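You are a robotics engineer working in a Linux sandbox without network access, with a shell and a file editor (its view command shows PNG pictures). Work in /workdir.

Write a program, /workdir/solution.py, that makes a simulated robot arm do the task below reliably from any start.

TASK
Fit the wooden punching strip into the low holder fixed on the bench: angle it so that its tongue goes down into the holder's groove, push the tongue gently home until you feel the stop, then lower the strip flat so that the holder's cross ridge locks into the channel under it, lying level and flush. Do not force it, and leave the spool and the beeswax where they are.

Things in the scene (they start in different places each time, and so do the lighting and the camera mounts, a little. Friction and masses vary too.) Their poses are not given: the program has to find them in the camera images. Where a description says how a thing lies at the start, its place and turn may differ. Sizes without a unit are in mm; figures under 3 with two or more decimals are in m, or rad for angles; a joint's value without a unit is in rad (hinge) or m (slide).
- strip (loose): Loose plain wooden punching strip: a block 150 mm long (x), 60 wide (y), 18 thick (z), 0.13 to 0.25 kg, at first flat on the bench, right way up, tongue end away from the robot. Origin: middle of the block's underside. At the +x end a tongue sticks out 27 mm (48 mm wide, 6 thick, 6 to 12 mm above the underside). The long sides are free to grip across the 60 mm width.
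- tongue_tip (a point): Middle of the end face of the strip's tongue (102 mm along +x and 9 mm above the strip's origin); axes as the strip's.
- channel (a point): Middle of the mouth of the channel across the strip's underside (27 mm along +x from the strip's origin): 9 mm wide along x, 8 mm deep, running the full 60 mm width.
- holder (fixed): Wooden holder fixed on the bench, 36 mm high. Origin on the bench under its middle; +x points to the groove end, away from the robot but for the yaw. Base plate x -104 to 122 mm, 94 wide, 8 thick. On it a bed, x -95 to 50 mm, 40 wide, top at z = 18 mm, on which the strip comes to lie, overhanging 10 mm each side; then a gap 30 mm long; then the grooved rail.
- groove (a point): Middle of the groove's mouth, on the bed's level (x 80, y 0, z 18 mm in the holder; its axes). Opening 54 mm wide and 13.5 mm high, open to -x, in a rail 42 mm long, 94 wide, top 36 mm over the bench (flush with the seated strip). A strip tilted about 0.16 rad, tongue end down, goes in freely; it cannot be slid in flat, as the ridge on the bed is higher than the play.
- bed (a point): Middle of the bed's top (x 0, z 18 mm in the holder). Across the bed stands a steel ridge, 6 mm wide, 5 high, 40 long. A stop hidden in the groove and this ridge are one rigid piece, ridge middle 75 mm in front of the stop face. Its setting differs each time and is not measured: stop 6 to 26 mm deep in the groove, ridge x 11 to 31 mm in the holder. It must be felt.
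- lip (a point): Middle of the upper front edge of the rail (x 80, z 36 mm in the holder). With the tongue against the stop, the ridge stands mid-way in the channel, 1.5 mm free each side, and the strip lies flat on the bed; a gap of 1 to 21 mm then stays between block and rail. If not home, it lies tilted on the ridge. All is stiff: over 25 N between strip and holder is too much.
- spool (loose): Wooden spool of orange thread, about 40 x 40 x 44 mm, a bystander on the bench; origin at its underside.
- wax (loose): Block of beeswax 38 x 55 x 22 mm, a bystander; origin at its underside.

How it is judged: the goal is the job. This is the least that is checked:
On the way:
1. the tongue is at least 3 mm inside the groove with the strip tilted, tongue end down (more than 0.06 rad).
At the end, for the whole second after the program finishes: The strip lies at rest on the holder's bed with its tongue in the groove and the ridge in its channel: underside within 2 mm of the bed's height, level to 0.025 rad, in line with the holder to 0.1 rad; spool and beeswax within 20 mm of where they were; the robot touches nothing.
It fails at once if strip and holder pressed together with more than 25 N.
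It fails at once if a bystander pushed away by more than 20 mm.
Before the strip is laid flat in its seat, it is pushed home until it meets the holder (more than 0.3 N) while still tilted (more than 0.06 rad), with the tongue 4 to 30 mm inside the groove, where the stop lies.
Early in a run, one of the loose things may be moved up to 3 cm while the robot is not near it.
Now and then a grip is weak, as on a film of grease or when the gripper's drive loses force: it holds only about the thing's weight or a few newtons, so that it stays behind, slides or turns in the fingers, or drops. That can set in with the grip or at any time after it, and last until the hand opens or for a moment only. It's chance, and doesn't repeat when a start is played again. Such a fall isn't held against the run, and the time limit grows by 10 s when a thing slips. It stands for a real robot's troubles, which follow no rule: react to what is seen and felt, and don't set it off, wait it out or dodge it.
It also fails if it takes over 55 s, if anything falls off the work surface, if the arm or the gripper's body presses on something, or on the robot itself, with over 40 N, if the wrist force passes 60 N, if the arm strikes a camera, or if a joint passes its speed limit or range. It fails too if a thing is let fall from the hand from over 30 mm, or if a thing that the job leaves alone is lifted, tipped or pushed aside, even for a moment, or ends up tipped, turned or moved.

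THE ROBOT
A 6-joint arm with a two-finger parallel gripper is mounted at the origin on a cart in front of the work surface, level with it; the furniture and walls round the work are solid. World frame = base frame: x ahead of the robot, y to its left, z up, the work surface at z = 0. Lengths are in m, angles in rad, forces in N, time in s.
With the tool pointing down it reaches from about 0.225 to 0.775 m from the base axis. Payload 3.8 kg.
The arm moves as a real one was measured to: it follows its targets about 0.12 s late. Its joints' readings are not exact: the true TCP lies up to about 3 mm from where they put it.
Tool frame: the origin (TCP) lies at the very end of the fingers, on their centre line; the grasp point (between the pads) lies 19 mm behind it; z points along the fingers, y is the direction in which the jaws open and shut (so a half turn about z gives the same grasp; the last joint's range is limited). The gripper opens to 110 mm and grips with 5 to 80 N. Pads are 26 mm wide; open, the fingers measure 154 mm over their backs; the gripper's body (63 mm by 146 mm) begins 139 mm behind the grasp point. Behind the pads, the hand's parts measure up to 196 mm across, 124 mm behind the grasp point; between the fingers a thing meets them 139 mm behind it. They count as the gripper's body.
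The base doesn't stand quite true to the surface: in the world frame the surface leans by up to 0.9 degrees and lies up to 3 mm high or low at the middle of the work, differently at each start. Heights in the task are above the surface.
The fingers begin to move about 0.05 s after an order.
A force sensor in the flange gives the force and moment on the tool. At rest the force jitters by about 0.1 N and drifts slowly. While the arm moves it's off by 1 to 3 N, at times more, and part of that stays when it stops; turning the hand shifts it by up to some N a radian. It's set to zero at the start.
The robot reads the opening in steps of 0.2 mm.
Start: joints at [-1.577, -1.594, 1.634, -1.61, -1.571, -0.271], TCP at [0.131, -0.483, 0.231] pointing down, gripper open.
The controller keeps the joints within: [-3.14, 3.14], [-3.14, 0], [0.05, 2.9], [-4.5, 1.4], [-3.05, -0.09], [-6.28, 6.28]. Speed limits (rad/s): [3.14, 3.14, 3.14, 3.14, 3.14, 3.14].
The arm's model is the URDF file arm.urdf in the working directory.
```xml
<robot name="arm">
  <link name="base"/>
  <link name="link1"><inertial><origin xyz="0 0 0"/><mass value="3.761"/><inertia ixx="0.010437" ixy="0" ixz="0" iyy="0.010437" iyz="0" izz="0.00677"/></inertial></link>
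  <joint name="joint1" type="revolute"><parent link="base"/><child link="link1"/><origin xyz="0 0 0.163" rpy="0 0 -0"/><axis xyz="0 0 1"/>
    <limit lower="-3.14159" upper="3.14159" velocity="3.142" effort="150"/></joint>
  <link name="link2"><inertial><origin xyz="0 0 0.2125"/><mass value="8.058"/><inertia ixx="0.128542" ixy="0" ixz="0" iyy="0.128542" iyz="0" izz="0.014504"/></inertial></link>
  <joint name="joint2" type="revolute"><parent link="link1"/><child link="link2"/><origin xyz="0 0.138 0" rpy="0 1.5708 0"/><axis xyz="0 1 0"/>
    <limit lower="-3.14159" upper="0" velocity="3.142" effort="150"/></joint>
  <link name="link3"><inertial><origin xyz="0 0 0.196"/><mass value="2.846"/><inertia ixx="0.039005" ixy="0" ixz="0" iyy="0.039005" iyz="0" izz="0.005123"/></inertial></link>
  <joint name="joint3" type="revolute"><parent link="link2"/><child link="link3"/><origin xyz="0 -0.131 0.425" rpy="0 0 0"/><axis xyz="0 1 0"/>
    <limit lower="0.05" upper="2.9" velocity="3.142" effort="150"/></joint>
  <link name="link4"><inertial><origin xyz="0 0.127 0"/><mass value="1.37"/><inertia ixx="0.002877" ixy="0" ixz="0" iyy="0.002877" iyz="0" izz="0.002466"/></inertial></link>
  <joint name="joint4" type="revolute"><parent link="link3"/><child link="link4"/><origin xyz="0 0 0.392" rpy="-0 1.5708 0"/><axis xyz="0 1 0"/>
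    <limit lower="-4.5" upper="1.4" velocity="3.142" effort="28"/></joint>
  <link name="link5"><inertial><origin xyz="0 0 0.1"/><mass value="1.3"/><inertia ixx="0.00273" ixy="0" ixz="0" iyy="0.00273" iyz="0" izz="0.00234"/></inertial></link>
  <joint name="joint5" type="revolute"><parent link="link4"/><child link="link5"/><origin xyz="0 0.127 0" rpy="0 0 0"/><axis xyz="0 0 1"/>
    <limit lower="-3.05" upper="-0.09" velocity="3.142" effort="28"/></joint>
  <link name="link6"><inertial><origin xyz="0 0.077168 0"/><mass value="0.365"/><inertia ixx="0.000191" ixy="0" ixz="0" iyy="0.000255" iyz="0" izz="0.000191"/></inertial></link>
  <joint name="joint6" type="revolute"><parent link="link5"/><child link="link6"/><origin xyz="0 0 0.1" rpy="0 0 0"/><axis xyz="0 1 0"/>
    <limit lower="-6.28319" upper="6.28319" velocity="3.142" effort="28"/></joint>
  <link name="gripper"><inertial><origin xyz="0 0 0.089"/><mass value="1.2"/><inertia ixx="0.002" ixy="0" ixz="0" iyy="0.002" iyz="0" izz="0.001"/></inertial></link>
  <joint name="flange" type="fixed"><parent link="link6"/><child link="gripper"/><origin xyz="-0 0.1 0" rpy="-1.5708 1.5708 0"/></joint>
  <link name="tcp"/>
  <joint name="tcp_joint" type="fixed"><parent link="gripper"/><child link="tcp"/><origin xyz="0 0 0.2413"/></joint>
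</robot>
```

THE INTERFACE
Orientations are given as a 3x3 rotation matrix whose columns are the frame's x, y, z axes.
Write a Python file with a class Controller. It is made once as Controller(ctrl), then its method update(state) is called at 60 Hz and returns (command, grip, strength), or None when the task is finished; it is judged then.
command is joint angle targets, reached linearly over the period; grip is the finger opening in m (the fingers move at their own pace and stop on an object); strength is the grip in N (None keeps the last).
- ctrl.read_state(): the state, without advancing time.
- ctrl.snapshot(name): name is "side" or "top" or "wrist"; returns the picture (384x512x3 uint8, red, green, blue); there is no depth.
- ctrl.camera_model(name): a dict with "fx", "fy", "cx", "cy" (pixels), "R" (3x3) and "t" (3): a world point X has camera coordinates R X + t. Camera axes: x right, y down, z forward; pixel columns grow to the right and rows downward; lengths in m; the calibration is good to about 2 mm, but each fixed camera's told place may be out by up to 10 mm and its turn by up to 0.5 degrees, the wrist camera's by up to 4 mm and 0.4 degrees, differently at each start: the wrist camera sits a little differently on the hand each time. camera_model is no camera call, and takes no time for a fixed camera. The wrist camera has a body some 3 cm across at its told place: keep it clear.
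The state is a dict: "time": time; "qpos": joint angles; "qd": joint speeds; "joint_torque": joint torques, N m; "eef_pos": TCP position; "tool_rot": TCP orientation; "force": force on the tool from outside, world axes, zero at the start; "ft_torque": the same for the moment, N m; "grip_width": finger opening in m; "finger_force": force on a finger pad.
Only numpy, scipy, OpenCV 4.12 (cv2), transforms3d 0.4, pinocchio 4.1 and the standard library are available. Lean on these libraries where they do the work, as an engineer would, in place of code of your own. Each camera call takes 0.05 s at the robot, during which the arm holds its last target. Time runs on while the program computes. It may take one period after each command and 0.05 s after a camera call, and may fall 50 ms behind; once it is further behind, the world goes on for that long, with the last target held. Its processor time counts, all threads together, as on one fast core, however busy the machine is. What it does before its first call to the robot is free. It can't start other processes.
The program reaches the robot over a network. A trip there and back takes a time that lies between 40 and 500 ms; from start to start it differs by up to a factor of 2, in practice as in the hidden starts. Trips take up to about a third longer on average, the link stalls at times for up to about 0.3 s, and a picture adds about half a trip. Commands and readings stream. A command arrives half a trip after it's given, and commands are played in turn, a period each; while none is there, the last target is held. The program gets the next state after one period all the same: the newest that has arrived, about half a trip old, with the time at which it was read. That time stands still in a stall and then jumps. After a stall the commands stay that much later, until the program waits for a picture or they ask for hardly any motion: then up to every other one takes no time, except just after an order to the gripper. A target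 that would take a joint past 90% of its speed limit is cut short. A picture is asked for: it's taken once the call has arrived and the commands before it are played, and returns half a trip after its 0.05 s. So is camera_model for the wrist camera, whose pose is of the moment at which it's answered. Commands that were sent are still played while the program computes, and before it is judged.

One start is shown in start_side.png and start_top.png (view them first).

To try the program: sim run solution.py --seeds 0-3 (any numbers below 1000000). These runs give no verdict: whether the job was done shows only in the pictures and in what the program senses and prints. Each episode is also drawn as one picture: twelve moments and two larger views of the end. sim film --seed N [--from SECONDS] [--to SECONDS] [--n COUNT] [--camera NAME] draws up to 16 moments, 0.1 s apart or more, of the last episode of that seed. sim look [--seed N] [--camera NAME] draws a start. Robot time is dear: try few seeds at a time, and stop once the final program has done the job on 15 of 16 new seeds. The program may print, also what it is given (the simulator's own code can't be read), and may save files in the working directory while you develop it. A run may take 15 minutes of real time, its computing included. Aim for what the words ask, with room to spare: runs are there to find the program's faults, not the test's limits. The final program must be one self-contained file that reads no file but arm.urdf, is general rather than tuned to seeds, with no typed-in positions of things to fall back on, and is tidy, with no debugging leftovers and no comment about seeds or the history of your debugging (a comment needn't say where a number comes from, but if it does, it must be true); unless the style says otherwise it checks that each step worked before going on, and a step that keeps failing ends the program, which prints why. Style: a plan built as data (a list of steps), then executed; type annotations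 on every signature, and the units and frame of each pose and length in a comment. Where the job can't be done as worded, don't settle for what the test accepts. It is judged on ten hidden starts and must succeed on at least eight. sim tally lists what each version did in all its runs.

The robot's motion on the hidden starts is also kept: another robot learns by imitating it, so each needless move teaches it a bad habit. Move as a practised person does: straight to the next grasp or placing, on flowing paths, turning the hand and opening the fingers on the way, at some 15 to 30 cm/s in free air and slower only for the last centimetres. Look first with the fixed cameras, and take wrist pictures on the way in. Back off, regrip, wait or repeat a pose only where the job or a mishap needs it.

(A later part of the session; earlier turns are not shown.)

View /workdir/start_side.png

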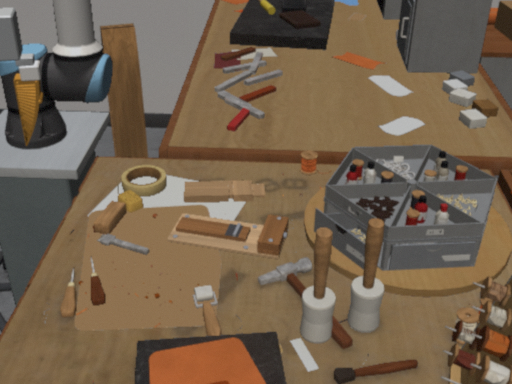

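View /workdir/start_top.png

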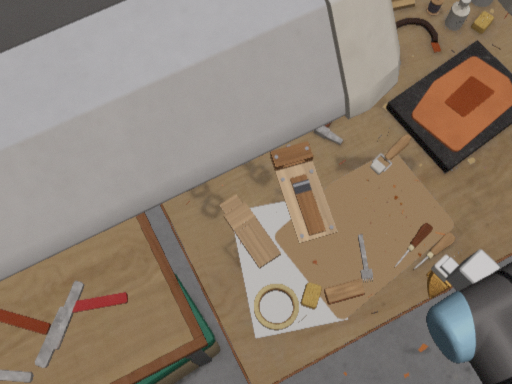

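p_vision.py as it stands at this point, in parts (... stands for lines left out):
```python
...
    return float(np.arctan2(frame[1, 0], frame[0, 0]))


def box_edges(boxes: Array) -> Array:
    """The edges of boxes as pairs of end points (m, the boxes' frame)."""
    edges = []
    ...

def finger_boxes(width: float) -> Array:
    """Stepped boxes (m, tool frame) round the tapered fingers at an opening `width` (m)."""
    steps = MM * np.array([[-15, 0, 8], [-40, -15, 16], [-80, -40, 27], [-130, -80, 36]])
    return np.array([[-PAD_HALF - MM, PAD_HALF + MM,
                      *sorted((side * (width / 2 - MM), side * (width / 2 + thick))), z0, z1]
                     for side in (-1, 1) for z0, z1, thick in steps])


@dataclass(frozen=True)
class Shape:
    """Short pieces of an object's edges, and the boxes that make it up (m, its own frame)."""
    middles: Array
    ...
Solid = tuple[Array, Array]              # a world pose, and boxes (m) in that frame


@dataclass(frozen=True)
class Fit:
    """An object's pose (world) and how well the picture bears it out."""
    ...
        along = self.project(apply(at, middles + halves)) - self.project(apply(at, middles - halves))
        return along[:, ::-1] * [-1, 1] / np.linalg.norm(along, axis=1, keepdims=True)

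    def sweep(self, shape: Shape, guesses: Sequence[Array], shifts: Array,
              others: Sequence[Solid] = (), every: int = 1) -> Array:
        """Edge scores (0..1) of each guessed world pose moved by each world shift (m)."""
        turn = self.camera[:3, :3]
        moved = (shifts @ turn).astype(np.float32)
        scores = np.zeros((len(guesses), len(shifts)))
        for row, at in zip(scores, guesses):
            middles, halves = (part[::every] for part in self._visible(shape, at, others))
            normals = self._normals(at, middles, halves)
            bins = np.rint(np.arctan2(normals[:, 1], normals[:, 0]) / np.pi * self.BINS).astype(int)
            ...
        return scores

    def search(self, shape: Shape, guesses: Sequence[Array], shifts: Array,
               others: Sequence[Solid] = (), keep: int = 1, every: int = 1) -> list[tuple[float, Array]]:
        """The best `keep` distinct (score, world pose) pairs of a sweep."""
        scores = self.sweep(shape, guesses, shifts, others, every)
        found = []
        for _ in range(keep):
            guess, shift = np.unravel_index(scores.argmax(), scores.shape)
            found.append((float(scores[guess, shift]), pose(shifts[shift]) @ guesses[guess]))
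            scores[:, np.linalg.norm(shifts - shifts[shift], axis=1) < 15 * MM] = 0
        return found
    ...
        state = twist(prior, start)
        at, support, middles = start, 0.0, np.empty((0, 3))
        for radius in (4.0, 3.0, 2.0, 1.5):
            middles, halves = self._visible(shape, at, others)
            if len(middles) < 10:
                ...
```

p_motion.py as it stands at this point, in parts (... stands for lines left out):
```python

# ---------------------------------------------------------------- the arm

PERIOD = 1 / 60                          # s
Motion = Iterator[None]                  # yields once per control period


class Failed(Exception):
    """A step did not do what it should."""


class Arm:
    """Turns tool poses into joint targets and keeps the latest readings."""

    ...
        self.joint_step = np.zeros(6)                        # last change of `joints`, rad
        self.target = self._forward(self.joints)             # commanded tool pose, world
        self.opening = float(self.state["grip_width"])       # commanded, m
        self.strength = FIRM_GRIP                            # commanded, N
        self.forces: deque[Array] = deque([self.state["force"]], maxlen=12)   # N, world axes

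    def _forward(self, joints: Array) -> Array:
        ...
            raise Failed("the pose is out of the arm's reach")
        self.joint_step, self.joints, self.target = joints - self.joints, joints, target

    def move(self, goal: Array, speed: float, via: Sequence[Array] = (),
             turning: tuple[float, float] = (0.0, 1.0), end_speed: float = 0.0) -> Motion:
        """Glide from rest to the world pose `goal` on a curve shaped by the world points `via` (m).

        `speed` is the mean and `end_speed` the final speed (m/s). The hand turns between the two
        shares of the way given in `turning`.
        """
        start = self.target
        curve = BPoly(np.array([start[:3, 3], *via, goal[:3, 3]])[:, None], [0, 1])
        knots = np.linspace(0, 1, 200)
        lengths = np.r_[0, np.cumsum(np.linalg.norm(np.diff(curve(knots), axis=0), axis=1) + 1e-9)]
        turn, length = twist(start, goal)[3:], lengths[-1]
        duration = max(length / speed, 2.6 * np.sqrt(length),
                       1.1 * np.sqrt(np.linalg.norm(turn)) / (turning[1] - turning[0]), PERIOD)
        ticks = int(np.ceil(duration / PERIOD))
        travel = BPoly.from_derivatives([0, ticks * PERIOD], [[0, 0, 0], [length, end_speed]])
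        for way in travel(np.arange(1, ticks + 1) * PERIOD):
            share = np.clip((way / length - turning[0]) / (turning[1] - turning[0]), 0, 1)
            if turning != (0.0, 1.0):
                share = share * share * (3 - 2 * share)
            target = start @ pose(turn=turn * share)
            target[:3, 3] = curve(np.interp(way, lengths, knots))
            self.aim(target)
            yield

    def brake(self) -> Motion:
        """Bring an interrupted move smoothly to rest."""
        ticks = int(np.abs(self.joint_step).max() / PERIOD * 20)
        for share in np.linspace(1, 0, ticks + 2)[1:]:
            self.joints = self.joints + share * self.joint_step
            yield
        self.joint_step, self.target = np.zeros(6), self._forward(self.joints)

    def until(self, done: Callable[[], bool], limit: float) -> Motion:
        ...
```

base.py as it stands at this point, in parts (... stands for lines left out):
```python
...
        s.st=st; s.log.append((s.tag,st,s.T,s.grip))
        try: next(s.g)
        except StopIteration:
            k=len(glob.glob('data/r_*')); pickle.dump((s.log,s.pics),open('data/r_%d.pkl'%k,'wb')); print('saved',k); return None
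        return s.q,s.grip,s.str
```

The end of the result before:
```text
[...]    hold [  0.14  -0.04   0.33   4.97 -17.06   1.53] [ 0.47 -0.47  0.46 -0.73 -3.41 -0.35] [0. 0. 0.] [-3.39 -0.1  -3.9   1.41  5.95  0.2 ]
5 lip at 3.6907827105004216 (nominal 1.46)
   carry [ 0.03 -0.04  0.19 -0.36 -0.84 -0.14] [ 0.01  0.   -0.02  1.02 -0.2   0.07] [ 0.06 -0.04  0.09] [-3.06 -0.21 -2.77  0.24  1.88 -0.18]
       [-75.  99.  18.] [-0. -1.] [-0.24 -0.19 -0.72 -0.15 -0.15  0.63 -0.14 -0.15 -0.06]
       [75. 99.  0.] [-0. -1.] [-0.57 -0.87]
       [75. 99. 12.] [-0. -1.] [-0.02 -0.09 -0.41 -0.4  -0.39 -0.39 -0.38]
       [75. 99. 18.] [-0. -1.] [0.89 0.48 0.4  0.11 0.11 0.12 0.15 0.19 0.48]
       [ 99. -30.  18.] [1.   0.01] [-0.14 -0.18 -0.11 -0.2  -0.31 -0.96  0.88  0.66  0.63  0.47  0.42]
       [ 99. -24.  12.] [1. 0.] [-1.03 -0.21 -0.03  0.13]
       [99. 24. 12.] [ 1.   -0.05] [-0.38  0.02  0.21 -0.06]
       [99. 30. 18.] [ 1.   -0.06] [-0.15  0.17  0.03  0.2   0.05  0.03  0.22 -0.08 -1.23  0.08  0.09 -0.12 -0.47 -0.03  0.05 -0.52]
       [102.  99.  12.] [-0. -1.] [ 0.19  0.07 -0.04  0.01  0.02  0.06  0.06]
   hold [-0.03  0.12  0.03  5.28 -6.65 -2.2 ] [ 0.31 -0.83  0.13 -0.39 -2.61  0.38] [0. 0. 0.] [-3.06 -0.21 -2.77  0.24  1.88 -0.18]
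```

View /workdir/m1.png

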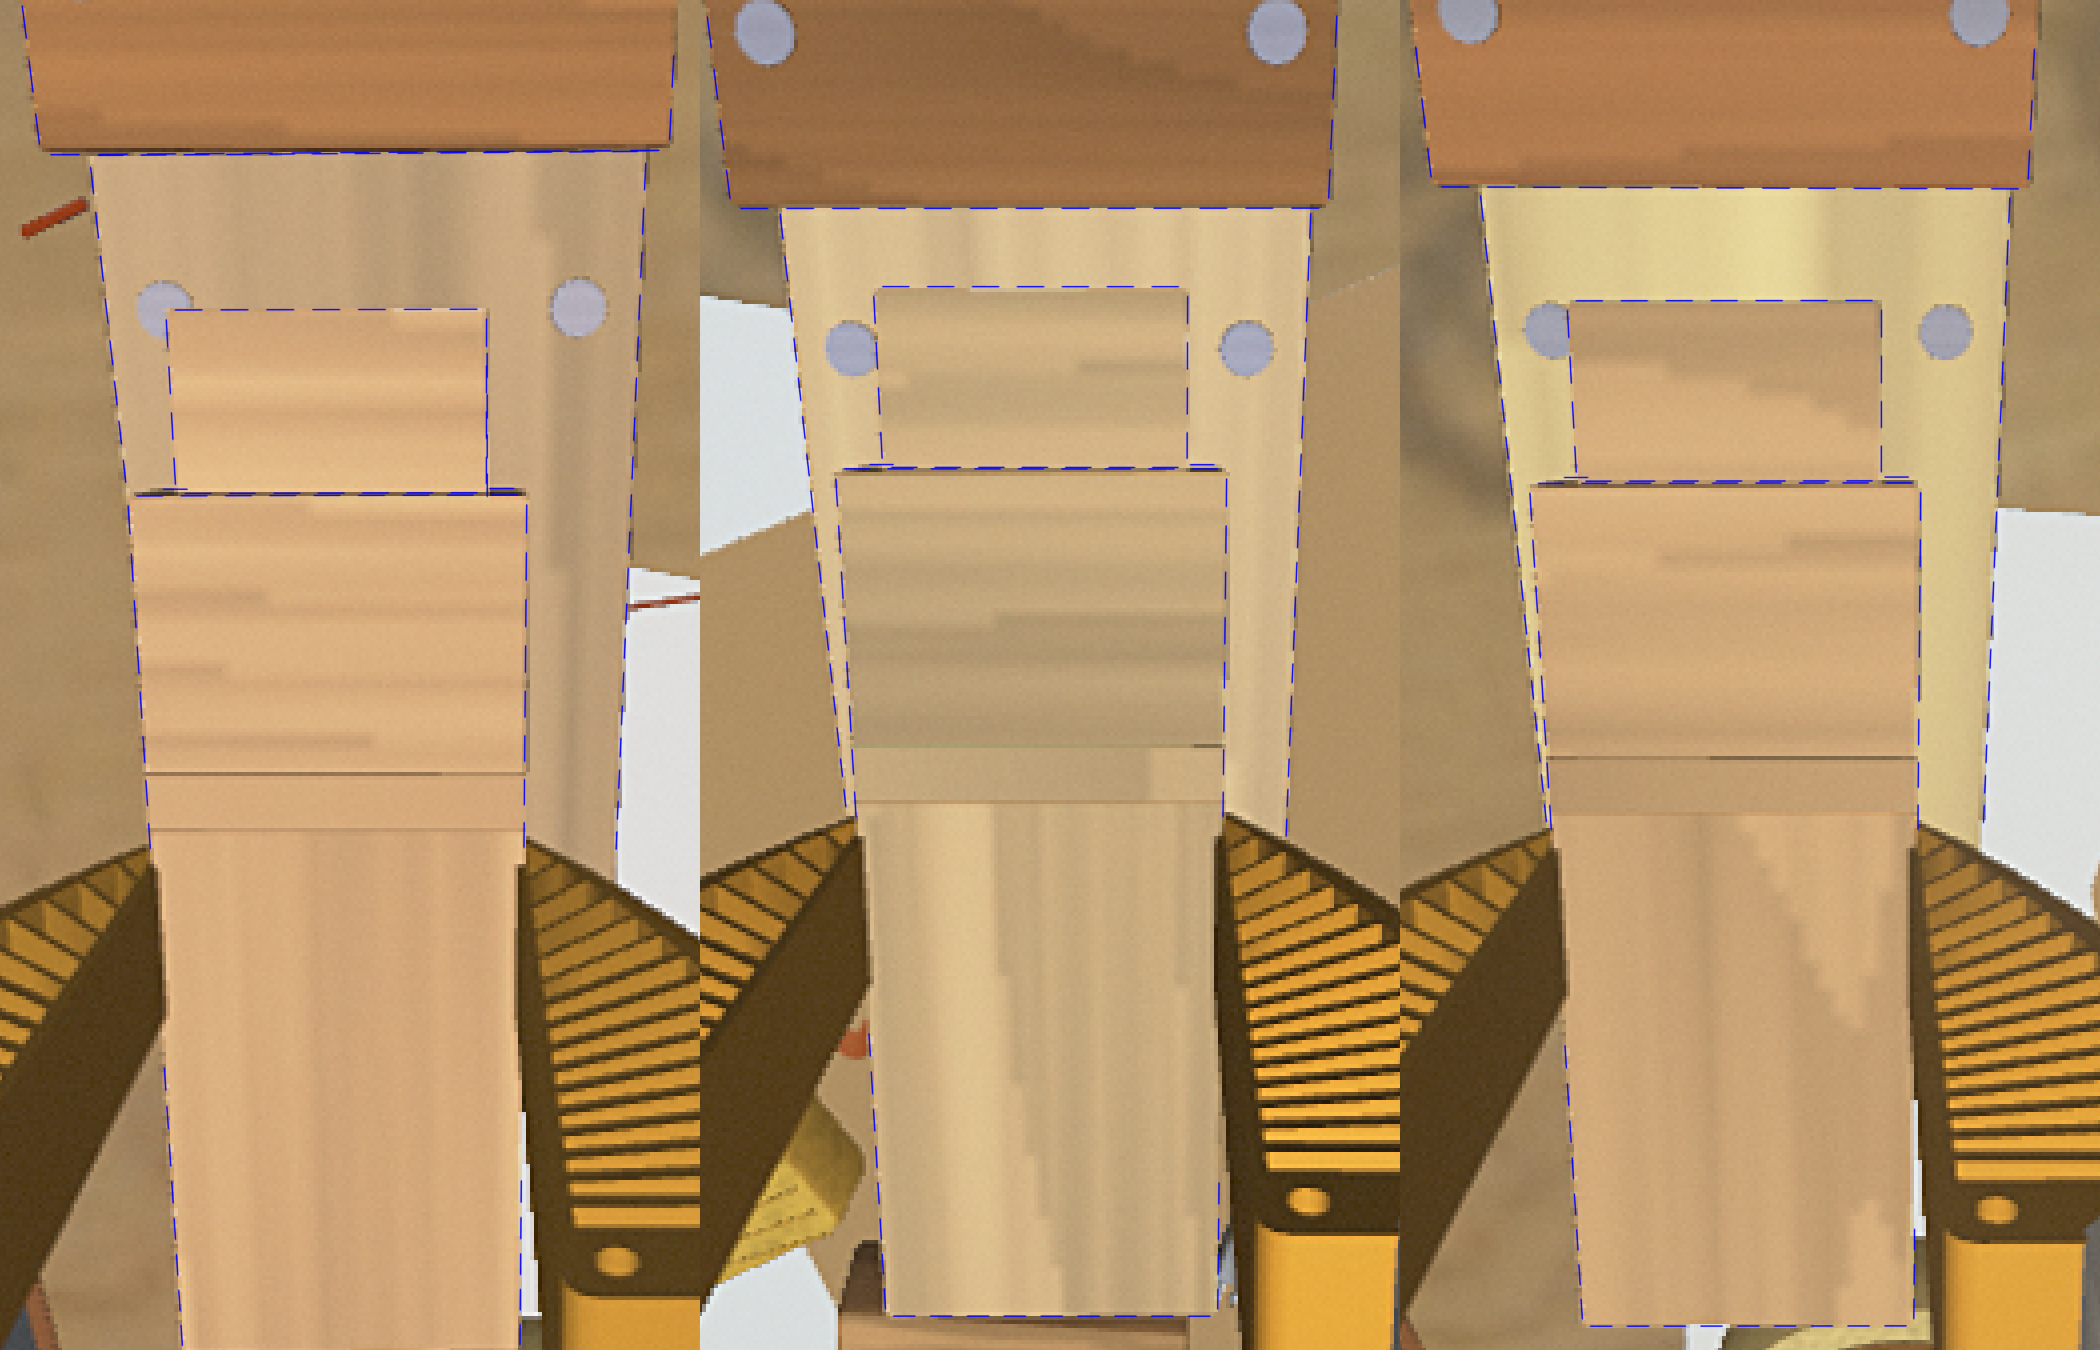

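```bash
cd /workdir; python3 - <<'E'
s=open('p_vision.py').read()
a=s.index("    steps = MM * np.array([[-15, 0, 8]");b=s.index("@dataclass(frozen=True)\nclass Shape")
s=s[:a]+'''    steps = MM * np.array([[14, 9, -15, 0], [15, 17, -40, -15], [19, 27, -80, -40], [22, 36, -130, -80]])
    return np.array([[-half, half, *sorted((side * (width / 2 - MM), side * (width / 2 + thick))), z0, z1]
                     for half, thick, z0, z1 in steps for side in (-1, 1)])


'''+s[b:]
s=s.replace('''    def sweep(self, shape: Shape, guesses: Sequence[Array], shifts: Array,
              others: Sequence[Solid] = (), every: int = 1) -> Array:''','''    def _sweep(self, shape: Shape, guesses: Sequence[Array], shifts: Array,
               others: Sequence[Solid]) -> Array:''')
s=s.replace("(part[::every] for part in self._visible(shape, at, others))","self._visible(shape, at, others)")
s=s.replace("keep: int = 1, every: int = 1) -> list[tuple[float, Array]]:","keep: int = 1) -> list[Array]:").replace("self.sweep(shape, guesses, shifts, others, every)","self._sweep(shape, guesses, shifts, others)")
s=s.replace('"""The best `keep` distinct (score, world pose) pairs of a sweep."""','"""The `keep` best distinct world poses among the guesses moved by the shifts (m, world)."""')
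s=s.replace("found.append((float(scores[guess, shift]), pose(shifts[shift]) @ guesses[guess]))","found.append(pose(shifts[shift]) @ guesses[guess])")
s=s.replace('''def box_edges(''','''def tilt_of(frame: Array) -> float:
    """How far (rad) a frame's x axis points below its parent's level."""
    return float(-np.arcsin(frame[2, 0]))


def levelled(frame: Array, height: float) -> Array:
    """The level pose with a frame's place and heading, at `height` (m) in its parent."""
    return pose((*frame[:2, 3], height), (0, 0, yaw_of(frame)))


def ease(share: Array | float) -> Array:
    """A smooth rise from 0 to 1 as `share` goes from 0 to 1."""
    share = np.clip(share, 0, 1)
    return share * share * (3 - 2 * share)


def box_edges(''')
open('p_vision.py','w').write(s)

s=open('p_motion.py').read()
a=s.index("    def move(self");b=s.index("    def brake(")
s=s[:a]+'''    def move(self, goal: Array, speed: float, via: Sequence[Array] = (),
             turn_from: float = 0.0, end_speed: float = 0.0) -> Motion:
        """Glide from rest to the world pose `goal` on a curve drawn towards the world points `via` (m).

        `speed` is the cruising and `end_speed` the final speed (m/s). The hand starts to turn
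        after the share `turn_from` of the way.
        """
        start = self.target
        curve = BPoly(np.array([start[:3, 3], *via, goal[:3, 3]])[:, None], [0, 1])
        knots = np.linspace(0, 1, 200)
        lengths = np.r_[0, np.cumsum(np.linalg.norm(np.diff(curve(knots), axis=0), axis=1) + 1e-9)]
        turn, length = twist(start, goal)[3:], lengths[-1]
        cruise = max(length / speed, 1.5 * np.linalg.norm(turn) / TURN_SPEED / (1 - turn_from))
        ramp = min(RAMP, cruise + 0.1)
        times = (np.arange(round((cruise + ramp) / PERIOD)) + 0.5) * PERIOD
        slowing = ease(times[::-1] / ramp)
        hump, tail = ease(times / ramp) * slowing, end_speed * PERIOD * (1 - slowing)
        for way in np.cumsum(hump * (length - tail.sum()) / hump.sum() + tail):
            target = start @ pose(turn=turn * ease((way / length - turn_from) / (1 - turn_from)))
            target[:3, 3] = curve(np.interp(way, lengths, knots))
            self.aim(target)
            yield

    def creep(self, speed: float) -> float:
        """The way (m) to go in this period at `speed` (m/s) towards a contact.

        It is nil while the target is far ahead of the reported tool, so that the force
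        stays bounded however late the readings are.
        """
        return speed * PERIOD if self.arrived(MAX_LEAD) else 0.0

'''+s[b:]
s=s.replace('''PERIOD = 1 / 60                          # s
''','''PERIOD = 1 / 60                          # s
RAMP = 0.45                              # time to get up to speed, s
TURN_SPEED = 1.4                         # of the hand, rad/s
MAX_LEAD = 2.7 * MM                      # of the target over the tool, when feeling for a contact
GRIP_FORCE = 30.0                        # N; the strip can still pivot in the pads if its tongue rubs
''').replace("        self.strength = FIRM_GRIP                            # commanded, N\n","")
s=s.replace('''class Arm:''','''class Slipped(Failed):
    """The fingers no longer hold the strip properly."""


class Arm:''')
open('p_motion.py','w').write(s)
E
cat > p_job.py <<'E'


# ---------------------------------------------------------------- the job

TIP_IN_STRIP = pose((102 * MM, 0, 9 * MM))
DOWNWARD = pose(turn=(0, np.pi, 0))      # the tool in the strip's axes: camera over the tongue
MOUTH_X = 80 * MM                        # the groove's mouth, holder frame
SEATED_TIP_Z = 27 * MM                   # the tongue's middle when seated, holder frame
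BED_Z = 18 * MM                          # holder frame
TILT = 0.16                              # of the strip going in, tongue down, rad
READY_IN_HOLDER = pose((66 * MM, 0, 47 * MM), (0, TILT, 0)) @ inv(TIP_IN_STRIP)   # strip clear of the rail
RESTING_IN_HOLDER = pose((66 * MM, 0, 30 * MM)) @ inv(TIP_IN_STRIP)               # strip on the ridge
ENTERED, DEEPEST = 3 * MM, 29 * MM       # tongue depths just short of and beyond any stop
VIEW_HEIGHT = 0.10                       # of the tool over the bench for wrist pictures, m
OPEN, SHUT = 73 * MM, 45 * MM            # finger openings round the 60 mm strip
FREE_SPEED, NEAR_SPEED, FEEL_SPEED = 0.28, 0.16, 7 * MM   # m/s
STOP_FORCE = 1.5                         # rise along the strip that marks the stop, N
GOOD_SUPPORT = 0.72                      # of a fit that can be trusted
UP = np.array([0.0, 0.0, 1.0])


def in_groove(depth: float, tilt: float, rise: float) -> Array:
    """The strip's pose (holder frame) with its tongue `depth` (m, along the strip) past the mouth.

    At any tilt (rad) the tongue crosses the mouth at its seated height plus `rise` (m).
    """
    return pose((MOUTH_X, 0, SEATED_TIP_Z + rise), (0, tilt, 0)) @ pose((depth, 0, 0)) @ inv(TIP_IN_STRIP)


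def best_fit(fits: Sequence[Fit]) -> Fit:
    """The fit with the most support, among those with enough of the object in view."""
    return max(fits, key=lambda fit: fit.support * min(fit.pieces / 55, 1))


class Job:
    """What is known of the scene, and the steps of the job as motions."""

    def __init__(self, ctrl: Any) -> None:
        self.ctrl = ctrl
        self.arm = Arm(ctrl)
        self.parked = self.arm.target                        # tool pose clear of the top view, world
        self.wrist = ctrl.camera_model("wrist")
        self.camera_in_tool = inv(self.arm.tool) @ told_pose(self.wrist)
        self.calibrated = False
        self.holder = np.eye(4)                              # world
        self.strip = np.eye(4)                               # world, where it was last known to lie
        self.false_leads: list[Array] = []                   # world points (m) without the strip
        self.strip_in_tool: Array | None = None              # while it is held
        self.handled = False                                 # the strip has been gripped
        self.home = False                                    # the stop was felt in the latest grip
        self.done = False
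        self.depth = 0.0                                     # commanded, as in `in_groove`, m
        self.rise = -0.4 * MM                                # likewise; there is more play below than above
        self.unloaded = np.zeros(3)                          # force reading free of contact, N, world axes

    # ------------------------------------------------------------ sensing

    def tool_for(self, strip_in_holder: Array) -> Array:
        """The tool pose (world) that brings the held strip to a pose in the holder."""
        return self.holder @ strip_in_holder @ inv(self.strip_in_tool)

    def tip_in_holder(self, tool: Array) -> Array:
        """The held strip's tongue tip (holder frame) at a tool pose (world)."""
        return inv(self.holder) @ tool @ self.strip_in_tool @ TIP_IN_STRIP

    def depth_at(self, tool: Array) -> float | None:
        """The tongue's depth (m, along the strip) at a tool pose (world); None if not in the groove."""
        tip = self.tip_in_holder(tool)
        x, y, z = tip[:3, 3] - (MOUTH_X, 0, SEATED_TIP_Z)
        inside = -MM < x < DEEPEST + 3 * MM and abs(y) < 8 * MM and abs(z) < 8 * MM
        return float(x / tip[0, 0]) if inside else None

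    def felt(self, tilt: float = 0.0) -> Array:
        """Contact force on the strip (N) in the holder's axes, tipped by `tilt` (rad)."""
        return (self.holder @ pose(turn=(0, tilt, 0)))[:3, :3].T @ (self.arm.force() - self.unloaded)

    def check_grip(self) -> None:
        """Raise if the fingers have closed on nothing."""
        if self.arm.state["grip_width"] < 52 * MM:
            raise Slipped("the strip has left the fingers")

    def guarded(self, motion: Motion, limit: float) -> Motion:
        """Run a motion, giving up if the strip is lost or the force changes by `limit` (N)."""
        before = self.arm.force(6)
        for _ in motion:
            yield
            if self.strip_in_tool is not None:
                self.check_grip()
            if np.linalg.norm(self.arm.force() - before) > limit:
                raise Failed("something is in the way")

    def wrist_view(self) -> tuple[View, list[Solid]]:
        """A wrist picture taken at rest, and the fingers that hide part of it."""
        tool, width = self.arm.target, self.arm.state["grip_width"]
        view = View(self.ctrl.snapshot("wrist"), self.wrist, tool @ self.camera_in_tool)
        if not self.calibrated:
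            pads = pad_shape(width)
            start = view.search(pads, [tool], flat_grid(7 * MM, 0.7 * MM))[0]
            fit = view.fit(pads, start, tool, [2 * MM] * 3 + [0.003] * 3)
            if fit.support > GOOD_SUPPORT:
                self.camera_in_tool, self.calibrated = inv(fit.pose) @ view.camera, True
                view.camera = tool @ self.camera_in_tool
        return view, [(tool, finger_boxes(width))]

    def refit_holder(self, view: View, others: Sequence[Solid]) -> bool:
        """Update the holder's pose if the picture shows enough of it."""
        start = view.search(HOLDER, turned(self.holder, 0.075, 0.025), flat_grid(0.03, 2 * MM), others)[0]
        fit = view.fit(HOLDER, start, self.holder, (0.02, 0.02, 4 * MM, 0.005, 0.005, 0.05), others)
        seen = fit.support > GOOD_SUPPORT and fit.pieces >= 35
        if seen:
            self.holder = fit.pose
        return seen

    def find_flat_strip(self, view: View, fingers: Sequence[Solid]) -> Fit:
        """The strip lying on the bench near where the top camera saw it."""
        start = view.search(STRIP, turned(self.strip, 0.24, 0.03), flat_grid(0.055, 2 * MM), fingers)[0]
        return view.fit(STRIP, start, levelled(start, 0), (0.01, 0.01, 4 * MM, 0.006, 0.006, 0.1), fingers)

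    def find_loose_strip(self, view: View, fingers: Sequence[Solid]) -> Fit:
        """The strip wherever it came to rest near its last known pose, level or propped up."""
        others = [*fingers, (self.holder, HOLDER_BOXES[2:])]
        spread = (0.02, 0.02, 0.01, 0.05, 0.1, 0.2)
        floor = self.holder[2, 3]
        as_left = view.fit(STRIP, self.strip, self.strip, spread, others)
        if as_left.support > 0.88 and as_left.pieces >= 55:
            return as_left
        fits = [as_left]
        for height in (0, 0.02):
            guesses = turned(levelled(self.strip, floor + height), 0.7, 0.05)
            for lead in view.search(STRIP, guesses, flat_grid(0.08, 3 * MM), fingers, keep=2):
                leaning = [lead @ pose(turn=turn) for turn in
                           itertools.product((-0.25, 0, 0.25), (-0.16, 0, 0.16), (-0.04, 0, 0.04))]
                ray = (view.camera - lead)[:3, 3] / (view.camera - lead)[2, 3]
                shifts = np.vstack([flat_grid(8 * MM, 2 * MM) + ray * k * 6 * MM for k in range(-1, 3)])
                start = view.search(STRIP, leaning, shifts, fingers)[0]
                fit = view.fit(STRIP, start, start, spread, others)
                fits.append(view.fit(STRIP, fit.pose, fit.pose, spread, others))
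        return best_fit(fits)

    def find_held_strip(self, view: View, fingers: Sequence[Solid]) -> Fit:
        """The strip in the fingers: as it was picked up, unless it is seen to have slid or turned."""
        expected = self.arm.target @ self.strip_in_tool
        others = [*fingers, (self.holder, HOLDER_BOXES[2:])]
        spread = (0.02, MM, 0.01, 0.005, 0.2, 0.005)
        free = view.fit(STRIP, expected, expected, spread, others)
        if free.support < 0.85:
            slides = [(x * MM, 0, z * MM) for x in range(-24, 25, 2) for z in range(-12, 4, 3)]
            start = view.search(STRIP, turned(expected, 0.48, 0.04, (0, 1, 0)),
                                slides @ expected[:3, :3].T, others)[0]
            free = best_fit([free, view.fit(STRIP, start, expected, spread, others)])
        if np.any(np.abs(twist(expected, free.pose))[[0, 2, 4]] > (2 * MM, 2 * MM, 0.025)):
            return free
        return view.fit(STRIP, free.pose, expected, (2 * MM, MM, 0.2 * MM, 0.003, 0.002, 0.005), others)

    def choose_grasp(self) -> Array:
        """The tool's pose in the strip: deep and near its middle, with room for the fingertips."""
        tips = np.array([point for box in finger_boxes(OPEN)[:4] for point in
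                         itertools.product(*(np.linspace(*ends, 4) for ends in box.reshape(3, 2)))])
        floor = apply(self.strip, box_edges(STRIP_BOXES[:1]).reshape(-1, 3))[:, 2].min()

        def cost(grasp: Array) -> float:
            points = apply(self.strip @ grasp, tips)
            local = apply(inv(self.holder), points)[:, None]
            inside = np.minimum(local - HOLDER_BOXES[:, 0::2], HOLDER_BOXES[:, 1::2] - local).min(axis=2)
            overlap = max(inside.max(), floor - points[:, 2].min()) + 2 * MM
            return 30 * max(overlap, 0) + abs(grasp[0, 3] - 3 * MM) + 4 * grasp[2, 3]

        return min((pose((x * MM, 0, z * MM)) @ DOWNWARD
                    for x in (3, -9, 15, -21, 27, -33) for z in (4, 6, 8, 10)), key=cost)

    # ------------------------------------------------------------ steps

    def survey(self) -> Motion:
        """Find the holder and the strip roughly with the top camera."""
        view = View(self.ctrl.snapshot("top"), self.ctrl.camera_model("top"))
        eye, axis = view.camera[:3, 3], view.camera[:3, 2]
        score, self.holder = outline_search(view, HOLDER_OUTLINE, HOLDER_PLAIN, eye - axis * eye[2] / axis[2],
                                            0.3, np.arange(-8, 9) * 0.06)[0]
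        if score < 0.5:
            raise Failed("the top camera does not show the holder")
        turns = 26 if self.false_leads else 13
        for _, lead in outline_search(view, STRIP_OUTLINE, STRIP_PLAIN, self.holder[:3, 3], 0.3,
                                      np.arange(-turns, turns + 1) * 0.06, keep=8):
            beside = np.any(np.abs(apply(inv(self.holder), lead[:3, 3])[:2]) > (0.17, 0.07))
            if beside and all(np.linalg.norm(lead[:2, 3] - p[:2]) > 0.04 for p in self.false_leads):
                self.strip = lead
                yield
                return
        raise Failed("the top camera does not show the strip")

    def sight(self) -> Motion:
        """Go over the strip and measure it, and the holder if in view, with the wrist camera."""
        arm = self.arm
        goal = levelled(self.strip, VIEW_HEIGHT) @ DOWNWARD
        below = goal[2, 3] - arm.target[2, 3]
        if below > 0:
            yield from arm.move(goal, NEAR_SPEED, [arm.target[:3, 3] - arm.target[:3, 2] * below], 0.2)
        else:
            yield from arm.move(goal, FREE_SPEED)
        yield from arm.until(lambda: arm.arrived(1.5 * MM), 1.0)
        view, fingers = self.wrist_view()
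        fit = None if self.handled else self.find_flat_strip(view, fingers)
        if fit is None or fit.support < GOOD_SUPPORT:
            fit = self.find_loose_strip(view, fingers)
        if fit.support < GOOD_SUPPORT:
            self.false_leads.append(self.strip[:3, 3])
            raise Failed("the wrist camera does not show the strip")
        self.strip = fit.pose
        self.refit_holder(view, [*fingers, (self.strip, STRIP_BOXES)])
        strip_in_holder = inv(self.holder) @ self.strip
        x, y, z = strip_in_holder[:3, 3]
        self.done = (self.home and abs(tilt_of(strip_in_holder)) < 0.03 and abs(z - BED_Z) < 3 * MM
                     and abs(y) < 8 * MM and x + TIP_IN_STRIP[0, 3] > MOUTH_X + ENTERED)

    def grasp(self) -> Motion:
        """Come down round the strip and close the fingers on its long sides."""
        arm = self.arm
        goal = self.strip @ self.choose_grasp()
        arm.opening = OPEN
        yield from self.guarded(arm.move(goal, NEAR_SPEED, [goal[:3, 3] - goal[:3, 2] * 0.05] * 2), 12.0)
        self.handled, self.home = True, False
        for _ in range(2):
            yield from arm.until(lambda: arm.arrived(4 * MM) and arm.state["grip_width"] > OPEN - 3 * MM, 1.0)
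            arm.opening = SHUT
            yield from arm.until(lambda: arm.state["finger_force"] > 0.7 * GRIP_FORCE, 1.0)
            if arm.state["finger_force"] > 0.7 * GRIP_FORCE and 54 * MM < arm.state["grip_width"] < 63 * MM:
                self.strip_in_tool = inv(goal) @ self.strip
                return
            arm.opening = OPEN
        raise Failed("the fingers get no firm hold of the strip")

    def carry(self) -> Motion:
        """Bring the strip, tilted, before the groove; if its tongue is already in, just tilt it."""
        arm = self.arm
        depth = self.depth_at(arm.target)
        if depth is None:
            goal = self.tool_for(READY_IN_HOLDER)
            over = [np.r_[arm.target[:2, 3], self.holder[2, 3] + height] for height in (0.064, 0.082)]
            motion = arm.move(goal, 0.22, [*over, goal[:3, 3] + 0.015 * UP], turn_from=0.15)
            yield from self.guarded(motion, 15.0)
        else:
            goal = self.tool_for(in_groove(depth - 0.8 * MM, TILT, self.rise))
            yield from self.guarded(arm.move(goal, 2 * FEEL_SPEED), 10.0)

    def line_up(self) -> Motion:
        """Measure the held strip against the holder in one wrist picture."""
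        arm = self.arm
        yield from self.guarded(arm.until(lambda: arm.arrived(0.8 * MM), 1.0), 15.0)
        view, fingers = self.wrist_view()
        fit = self.find_held_strip(view, fingers)
        if fit.support < 0.6:
            raise Slipped("the strip is not where it was in the fingers")
        self.strip_in_tool = inv(arm.target) @ fit.pose
        holder_seen = self.refit_holder(view, [*fingers, (fit.pose, STRIP_BOXES)])
        yield
        self.unloaded = arm.force(6)
        tool_in_strip = inv(self.strip_in_tool)
        if tool_in_strip[2, 3] > 12 * MM or abs(tilt_of(tool_in_strip)) > 0.2:
            raise Slipped("the strip has slid or turned too far in the fingers")
        if arm.state["finger_force"] < 0.4 * GRIP_FORCE:
            raise Slipped("the gripper has lost its force")
        if not holder_seen:
            raise Failed("the wrist camera does not show the holder")

    def slide(self) -> Array:
        """Move the tongue on for one period, giving way to rubbing; the force (N, strip's axes)."""
        self.check_grip()
        force = self.felt(TILT)
        rub = np.sign(force[2]) * np.clip(abs(force[2]) - 0.8, 0, 3)
        self.rise = float(np.clip(self.rise + 0.8 * MM * rub * PERIOD, -3 * MM, 3 * MM))
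        self.depth += FEEL_SPEED * PERIOD if self.depth < ENTERED else self.arm.creep(FEEL_SPEED)
        self.arm.aim(self.tool_for(in_groove(self.depth, TILT, self.rise)))
        return force

    def enter(self) -> Motion:
        """Lead the tongue down into the groove's mouth."""
        arm = self.arm
        depth = self.depth_at(arm.target)
        if depth is None:
            self.depth = -1.5 * MM
            goal, behind = (self.tool_for(in_groove(d, TILT, self.rise)) for d in (self.depth, -0.013))
            yield from self.guarded(arm.move(goal, 0.06, [behind[:3, 3]], end_speed=FEEL_SPEED), 6.0)
        else:
            self.depth = depth
            yield from self.guarded(arm.move(self.tool_for(in_groove(depth, TILT, self.rise)), FEEL_SPEED), 8.0)
        while self.depth < ENTERED + 2 * MM:
            along, sideways, across = self.slide()
            if -along > 3.0 + 0.6 * abs(across) or np.hypot(sideways, across) > 8.0:
                self.rise -= MM
                raise Failed("the tongue catches at the groove's mouth")
            yield

    def push_home(self) -> Motion:
        """Slide the tongue in until the stop pushes back."""
        resistance = [0.0] * 20                              # N, one per period
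        while self.depth < DEEPEST:
            along, sideways, across = self.slide()
            resistance.append(-along)
            rubbing = 0.6 * np.hypot(sideways, across)
            if -along > STOP_FORCE + rubbing + np.clip(np.median(resistance[-45:-8]), -3, 3):
                depth = self.depth_at(self.arm.tool)
                if depth is None or depth < ENTERED:
                    raise Failed("the tongue is held up before the stop")
                self.home = True
                for self.depth in np.linspace(self.depth, min(depth + 0.3 * MM, self.depth), 9)[1:]:
                    self.arm.aim(self.tool_for(in_groove(self.depth, TILT, self.rise)))
                    yield
                return
            if rubbing > 5.0 or len(resistance) > 10 / PERIOD:
                raise Failed("the strip jams on its way in")
            yield
        raise Failed("no stop was felt")

    def lay_flat(self) -> Motion:
        """Swing the strip down about the mouth, its tongue kept on the stop, until the bed bears it."""
        arm = self.arm
        corner = self.depth * np.cos(TILT) + 3 * MM * np.sin(TILT)   # the tip's upper edge past the mouth, m
        lever = TIP_IN_STRIP[0, 3] - self.depth - inv(self.strip_in_tool)[0, 3]   # mouth to fingers, m
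        height = lever * TILT                                # of the fingers over their seated place, m
        for tick in range(round(6 / PERIOD)):
            height -= arm.creep(FEEL_SPEED * ease((tick + 1) / 10) * (0.5 + 0.5 * ease(height / (4 * MM))))
            tilt = max(height, 0) / lever
            depth = (corner - 3 * MM * np.sin(tilt)) / np.cos(tilt)
            rise = self.rise * tilt / TILT + min(height, 0)
            arm.aim(self.tool_for(in_groove(depth, tilt, rise)))
            yield
            self.check_grip()
            if self.felt()[2] > (2.0 if height < 1.5 * MM else 4.5):
                if height > 4 * MM:
                    raise Failed("the strip comes to rest tilted")
                return
            if height < -3.5 * MM:
                break
        raise Failed("the bed was not felt")

    def release(self) -> Motion:
        """Take the pressure off and open the fingers."""
        arm = self.arm
        if self.strip_in_tool is not None:
            self.strip = arm.tool @ self.strip_in_tool
            self.strip_in_tool = None
        arm.opening = OPEN
        if arm.arrived(MAX_LEAD + MM):
            yield from arm.move(arm.tool, 3 * FEEL_SPEED)
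        yield from arm.until(lambda: arm.state["grip_width"] > OPEN - 6 * MM, 1.5)
        if arm.state["grip_width"] <= OPEN - 6 * MM:
            raise Failed("the fingers do not open")

    def check_seat(self) -> Motion:
        """Confirm from the last picture that the strip lies level on the bed."""
        if not self.done:
            raise Failed("the strip does not lie flat in its seat")
        yield

    # ------------------------------------------------------------ recoveries

    def stand_back(self) -> Motion:
        """Take the arm out of the top camera's view."""
        yield from self.arm.move(self.parked, FREE_SPEED)

    def back_off(self) -> Motion:
        """Draw the tongue back from the mouth."""
        back = self.arm.target[:3, 3] - 0.014 * self.holder[:3, 0]
        yield from self.arm.move(self.tool_for(READY_IN_HOLDER), 0.06, [back])

    def let_go(self) -> Motion:
        """If the strip is still held, lower it until something bears it; then open the fingers."""
        arm = self.arm
        if self.strip_in_tool is not None and arm.state["grip_width"] > 52 * MM:
            start, depth = arm.target, self.depth_at(arm.tool)
            tip = self.tip_in_holder(arm.tool)
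            if depth is not None:
                goal = self.tool_for(in_groove(depth, min(tilt_of(tip), 0.06), 0))
            elif np.hypot(tip[0, 3] - 66 * MM, tip[1, 3]) < 0.03:
                goal = self.tool_for(RESTING_IN_HOLDER)
            else:
                goal = pose(-UP * (tip[2, 3] - 7 * MM)) @ start
            step, way = twist(start, goal), 0.0
            length = max(np.linalg.norm(step[:3]), 0.1 * np.linalg.norm(step[3:]), 1e-6)
            before = arm.force()[2]
            for _ in range(round(8 / PERIOD)):
                if way >= length or arm.force()[2] - before > 2.0 or arm.state["grip_width"] < 52 * MM:
                    break
                way += arm.creep(FEEL_SPEED)
                arm.aim(start @ pose(*np.split(step * way / length, 2)))
                yield
        yield from self.release()


# ---------------------------------------------------------------- the plan

@dataclass(frozen=True)
class Step:
    """One step, and on its failure the way out and the step to go on from."""
    name: str
    run: Callable[[Job], Motion]
    recover: Callable[[Job], Motion]
    resume: str


PLAN = [
    Step("survey", Job.survey, Job.stand_back, "survey"),
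    Step("sight", Job.sight, Job.stand_back, "survey"),
    Step("grasp", Job.grasp, Job.let_go, "sight"),
    Step("carry", Job.carry, Job.let_go, "sight"),
    Step("line up", Job.line_up, Job.let_go, "sight"),
    Step("enter", Job.enter, Job.back_off, "line up"),
    Step("push home", Job.push_home, Job.let_go, "sight"),
    Step("lay flat", Job.lay_flat, Job.let_go, "sight"),
    Step("release", Job.release, Job.let_go, "sight"),
    Step("withdraw", Job.sight, Job.stand_back, "survey"),
    Step("check", Job.check_seat, Job.let_go, "grasp"),
]
TRIES = 3                                # failures of one step that end the program


class Controller:
    """Executes the plan, one control period per call."""

    def __init__(self, ctrl: Any) -> None:
        self.job = Job(ctrl)
        self.motion = self.execute(PLAN)

    def execute(self, plan: Sequence[Step]) -> Motion:
        """Run the steps in turn until the strip is seen seated or a step keeps failing."""
        job, names = self.job, [step.name for step in plan]
        failures = dict.fromkeys(names, 0)
        index = 0
        while not job.done:
            step = plan[index]
            try:
                yield from step.run(job)
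                index += 1
            except Failed as failure:
                failures[step.name] += 1
                print(f"{job.arm.state['time']:.1f} s, {step.name}: {failure}")
                slipped = isinstance(failure, Slipped)
                last = failures[step.name] >= TRIES
                try:
                    yield from job.arm.brake()
                    yield from (Job.let_go if slipped or last else step.recover)(job)
                except Failed as second:
                    print(f"giving up: no way out after '{step.name}': {second}")
                    return
                if last:
                    print(f"giving up: '{step.name}' failed {TRIES} times")
                    return
                index = names.index("sight" if slipped else step.resume)
        print(f"{job.arm.state['time']:.1f} s: the strip is seated")

    def update(self, state: dict[str, Any]) -> tuple[Array, float, float] | None:
        """Joint targets (rad), finger opening (m) and grip (N), or None when finished."""
        arm = self.job.arm
        arm.read(state)
        try:
            next(self.motion)
        except StopIteration:
            return None
        return arm.joints, arm.opening, GRIP_FORCE
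E
cat > p_dev.py <<'E'

import pickle,glob,os,dataclasses
_C=Controller
def _tagged(step):
    def run(job):
        job.tag=step.name; yield from step.run(job); job.tag='rec'
    return dataclasses.replace(step,run=run)
PLAN=[_tagged(s) for s in PLAN]
_wv=Job.wrist_view
def wv(s):
    v,f=_wv(s); s.pics.append((s.tag,v.picture.astype('u1'),s.wrist,s.arm.state,s.arm.target,s.camera_in_tool,s.strip,s.holder,s.strip_in_tool)); return v,f
Job.wrist_view=wv
def _p(name):
    o=getattr(Job,name)
    def f(s,*a):
        r=o(s,*a); T=inv(s.holder)@r.pose
        print(' ',s.tag,name,'%.1f sup %.2f n %d'%(s.arm.state['time'],r.support,r.pieces),np.round(np.r_[T[:3,3],Rotation.from_matrix(T[:3,:3]).as_euler('xyz')]*1e3,1).tolist()); return r
    setattr(Job,name,f)
for n in('find_flat_strip','find_loose_strip','find_held_strip'): _p(n)
class Controller(_C):
    def __init__(s,c):
        super().__init__(c); s.job.tag='';s.job.pics=[];s.log=[];s.G=None;s.n=0;s.last=''
    def update(s,st):
        j=s.job; r=super().update(st)
        s.n=s.n+1 if j.tag==s.last else 0; s.last=j.tag
        if j.strip_in_tool is not None: s.G=j.strip_in_tool
        s.log.append((j.tag,st,j.arm.target,j.holder,s.G))
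        if r is None:
            k=len(glob.glob('data/r_*')); pickle.dump((s.log,j.pics),open('data/r_%d.pkl'%k,'wb'))
            T=inv(j.holder)@j.strip
            print('saved',k,'depth %.1f rise %.1f'%(j.depth*1e3,j.rise*1e3),np.round(np.r_[T[:3,3],tilt_of(T)]*1e3,1).tolist()); return None
        return s.meddle(r) if hasattr(s,'meddle') else r
E
cat > mk.sh <<'E'
cat p_vision.py p_survey.py p_motion.py p_job.py > solution.py; cat solution.py p_dev.py > dev.py
E
sh mk.sh; sim run dev.py --seeds 7-10; python3 pl.py "enter,push home,lay flat,release" 6 7 8 9
```

View /workdir/m1.png

```text
seed 7: ran (14.02 s, 0.58 s of it while the program computed)
  peaks (forces smoothed over 0.04 s; joint_speed as a share of its limit): {'wrist_N': 9.01, 'joint_speed': 0.3}
  printed:
      sight find_flat_strip 2.6 sup 1.00 n 84 [-97.8, -188.3, -2.6, 1.4, -5.6, -2.5]
      line up find_held_strip 6.2 sup 0.98 n 66 [-35.5, -0.4, 56.6, 0.1, 146.3, -2.4]
      withdraw find_loose_strip 12.4 sup 0.96 n 75 [-13.3, 0.4, 20.3, 19.0, -16.0, -1.7]
    12.4 s: the strip is seated
    saved 6 depth 8.2 rise -0.4 [-13.2, 1.1, 20.5, -11.0]
seed 8: ran (15.59 s, 0.62 s of it while the program computed)
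  peaks (forces smoothed over 0.04 s; joint_speed as a share of its limit): {'wrist_N': 9.91, 'joint_speed': 0.23}
  printed:
      sight find_flat_strip 2.7 sup 0.89 n 103 [-14.4, -144.0, -1.9, 0.3, 1.6, -243.8]
      line up find_held_strip 6.1 sup 0.85 n 71 [-36.0, 0.2, 54.6, 0.2, 161.1, -0.8]
      withdraw find_loose_strip 13.9 sup 0.99 n 75 [-6.8, 0.3, 18.5, 4.6, -4.1, -1.9]
    13.9 s: the strip is seated
    saved 7 depth 15.5 rise -0.4 [-6.6, 0.9, 17.9, -4.4]
seed 9: ran (21.9 s, 0.75 s of it while the program computed)
  peaks (forces smoothed over 0.04 s; joint_speed as a share of its limit): {'wrist_N': 7.82, 'joint_speed': 0.2}
  printed:
      sight find_flat_strip 2.9 sup 0.92 n 79 [-6.0, 158.3, -1.2, 0.2, -0.7, 64.1]
      line up find_held_strip 6.2 sup 0.94 n 66 [-37.2, -0.3, 48.1, -1.5, 141.9, -0.9]
      withdraw find_loose_strip 12.9 sup 0.94 n 66 [-6.7, -0.3, 22.2, -13.8, 34.1, 6.4]
    12.9 s, check: the strip does not lie flat in its seat
      line up find_held_strip 15.6 sup 0.95 n 57 [-8.3, -0.1, 28.8, 0.2, 120.5, -5.9]
      withdraw find_loose_strip 20.3 sup 0.89 n 80 [-7.4, 0.0, 21.4, -4.9, 27.3, 1.8]
    20.3 s: the strip is seated
    saved 8 depth 15.3 rise -0.4 [-7.6, 0.1, 21.0, 28.6]
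seed 10: ran (31.45 s, 1.46 s of it while the program computed)
  peaks (forces smoothed over 0.04 s; joint_speed as a share of its limit): {'wrist_N': 11.36, 'joint_speed': 0.43}
  printed:
      sight find_flat_strip 3.2 sup 0.99 n 84 [55.4, -168.2, -0.6, -0.7, -0.3, 672.9]
      line up find_held_strip 6.8 sup 0.99 n 69 [-35.6, -0.3, 56.6, -0.1, 153.0, -1.5]
      withdraw find_loose_strip 15.1 sup 1.00 n 60 [5.0, 0.5, 21.8, -1.1, 7.8, 2.9]
    15.1 s, check: the strip does not lie flat in its seat
      line up find_held_strip 18.3 sup 0.78 n 50 [2.1, -0.5, 30.8, 0.2, 160.2, 2.3]
      withdraw find_loose_strip 22.2 sup 1.00 n 60 [6.4, 0.7, 21.1, 12.5, -6.0, 1.7]
    22.2 s, check: the strip does not lie flat in its seat
      line up find_held_strip 25.1 sup 0.80 n 51 [1.2, -0.5, 30.9, 0.1, 160.1, 1.8]
      withdraw find_loose_strip 29.2 sup 1.00 n 60 [6.6, 0.7, 20.7, 14.6, 5.8, 1.6]
    29.2 s, check: the strip does not lie flat in its seat
    giving up: 'check' failed 3 times
    saved 9 depth 26.2 rise 0.4 [5.0, 0.2, 22.0, 10.0]
seed 7 drawn, picture: /workdir/pics/film_11_7.png
seed 8 drawn, picture: /workdir/pics/film_11_8.png
seed 9 drawn, picture: /workdir/pics/film_11_9.png
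seed 10 drawn, picture: /workdir/pics/film_11_10.png
4 run
```

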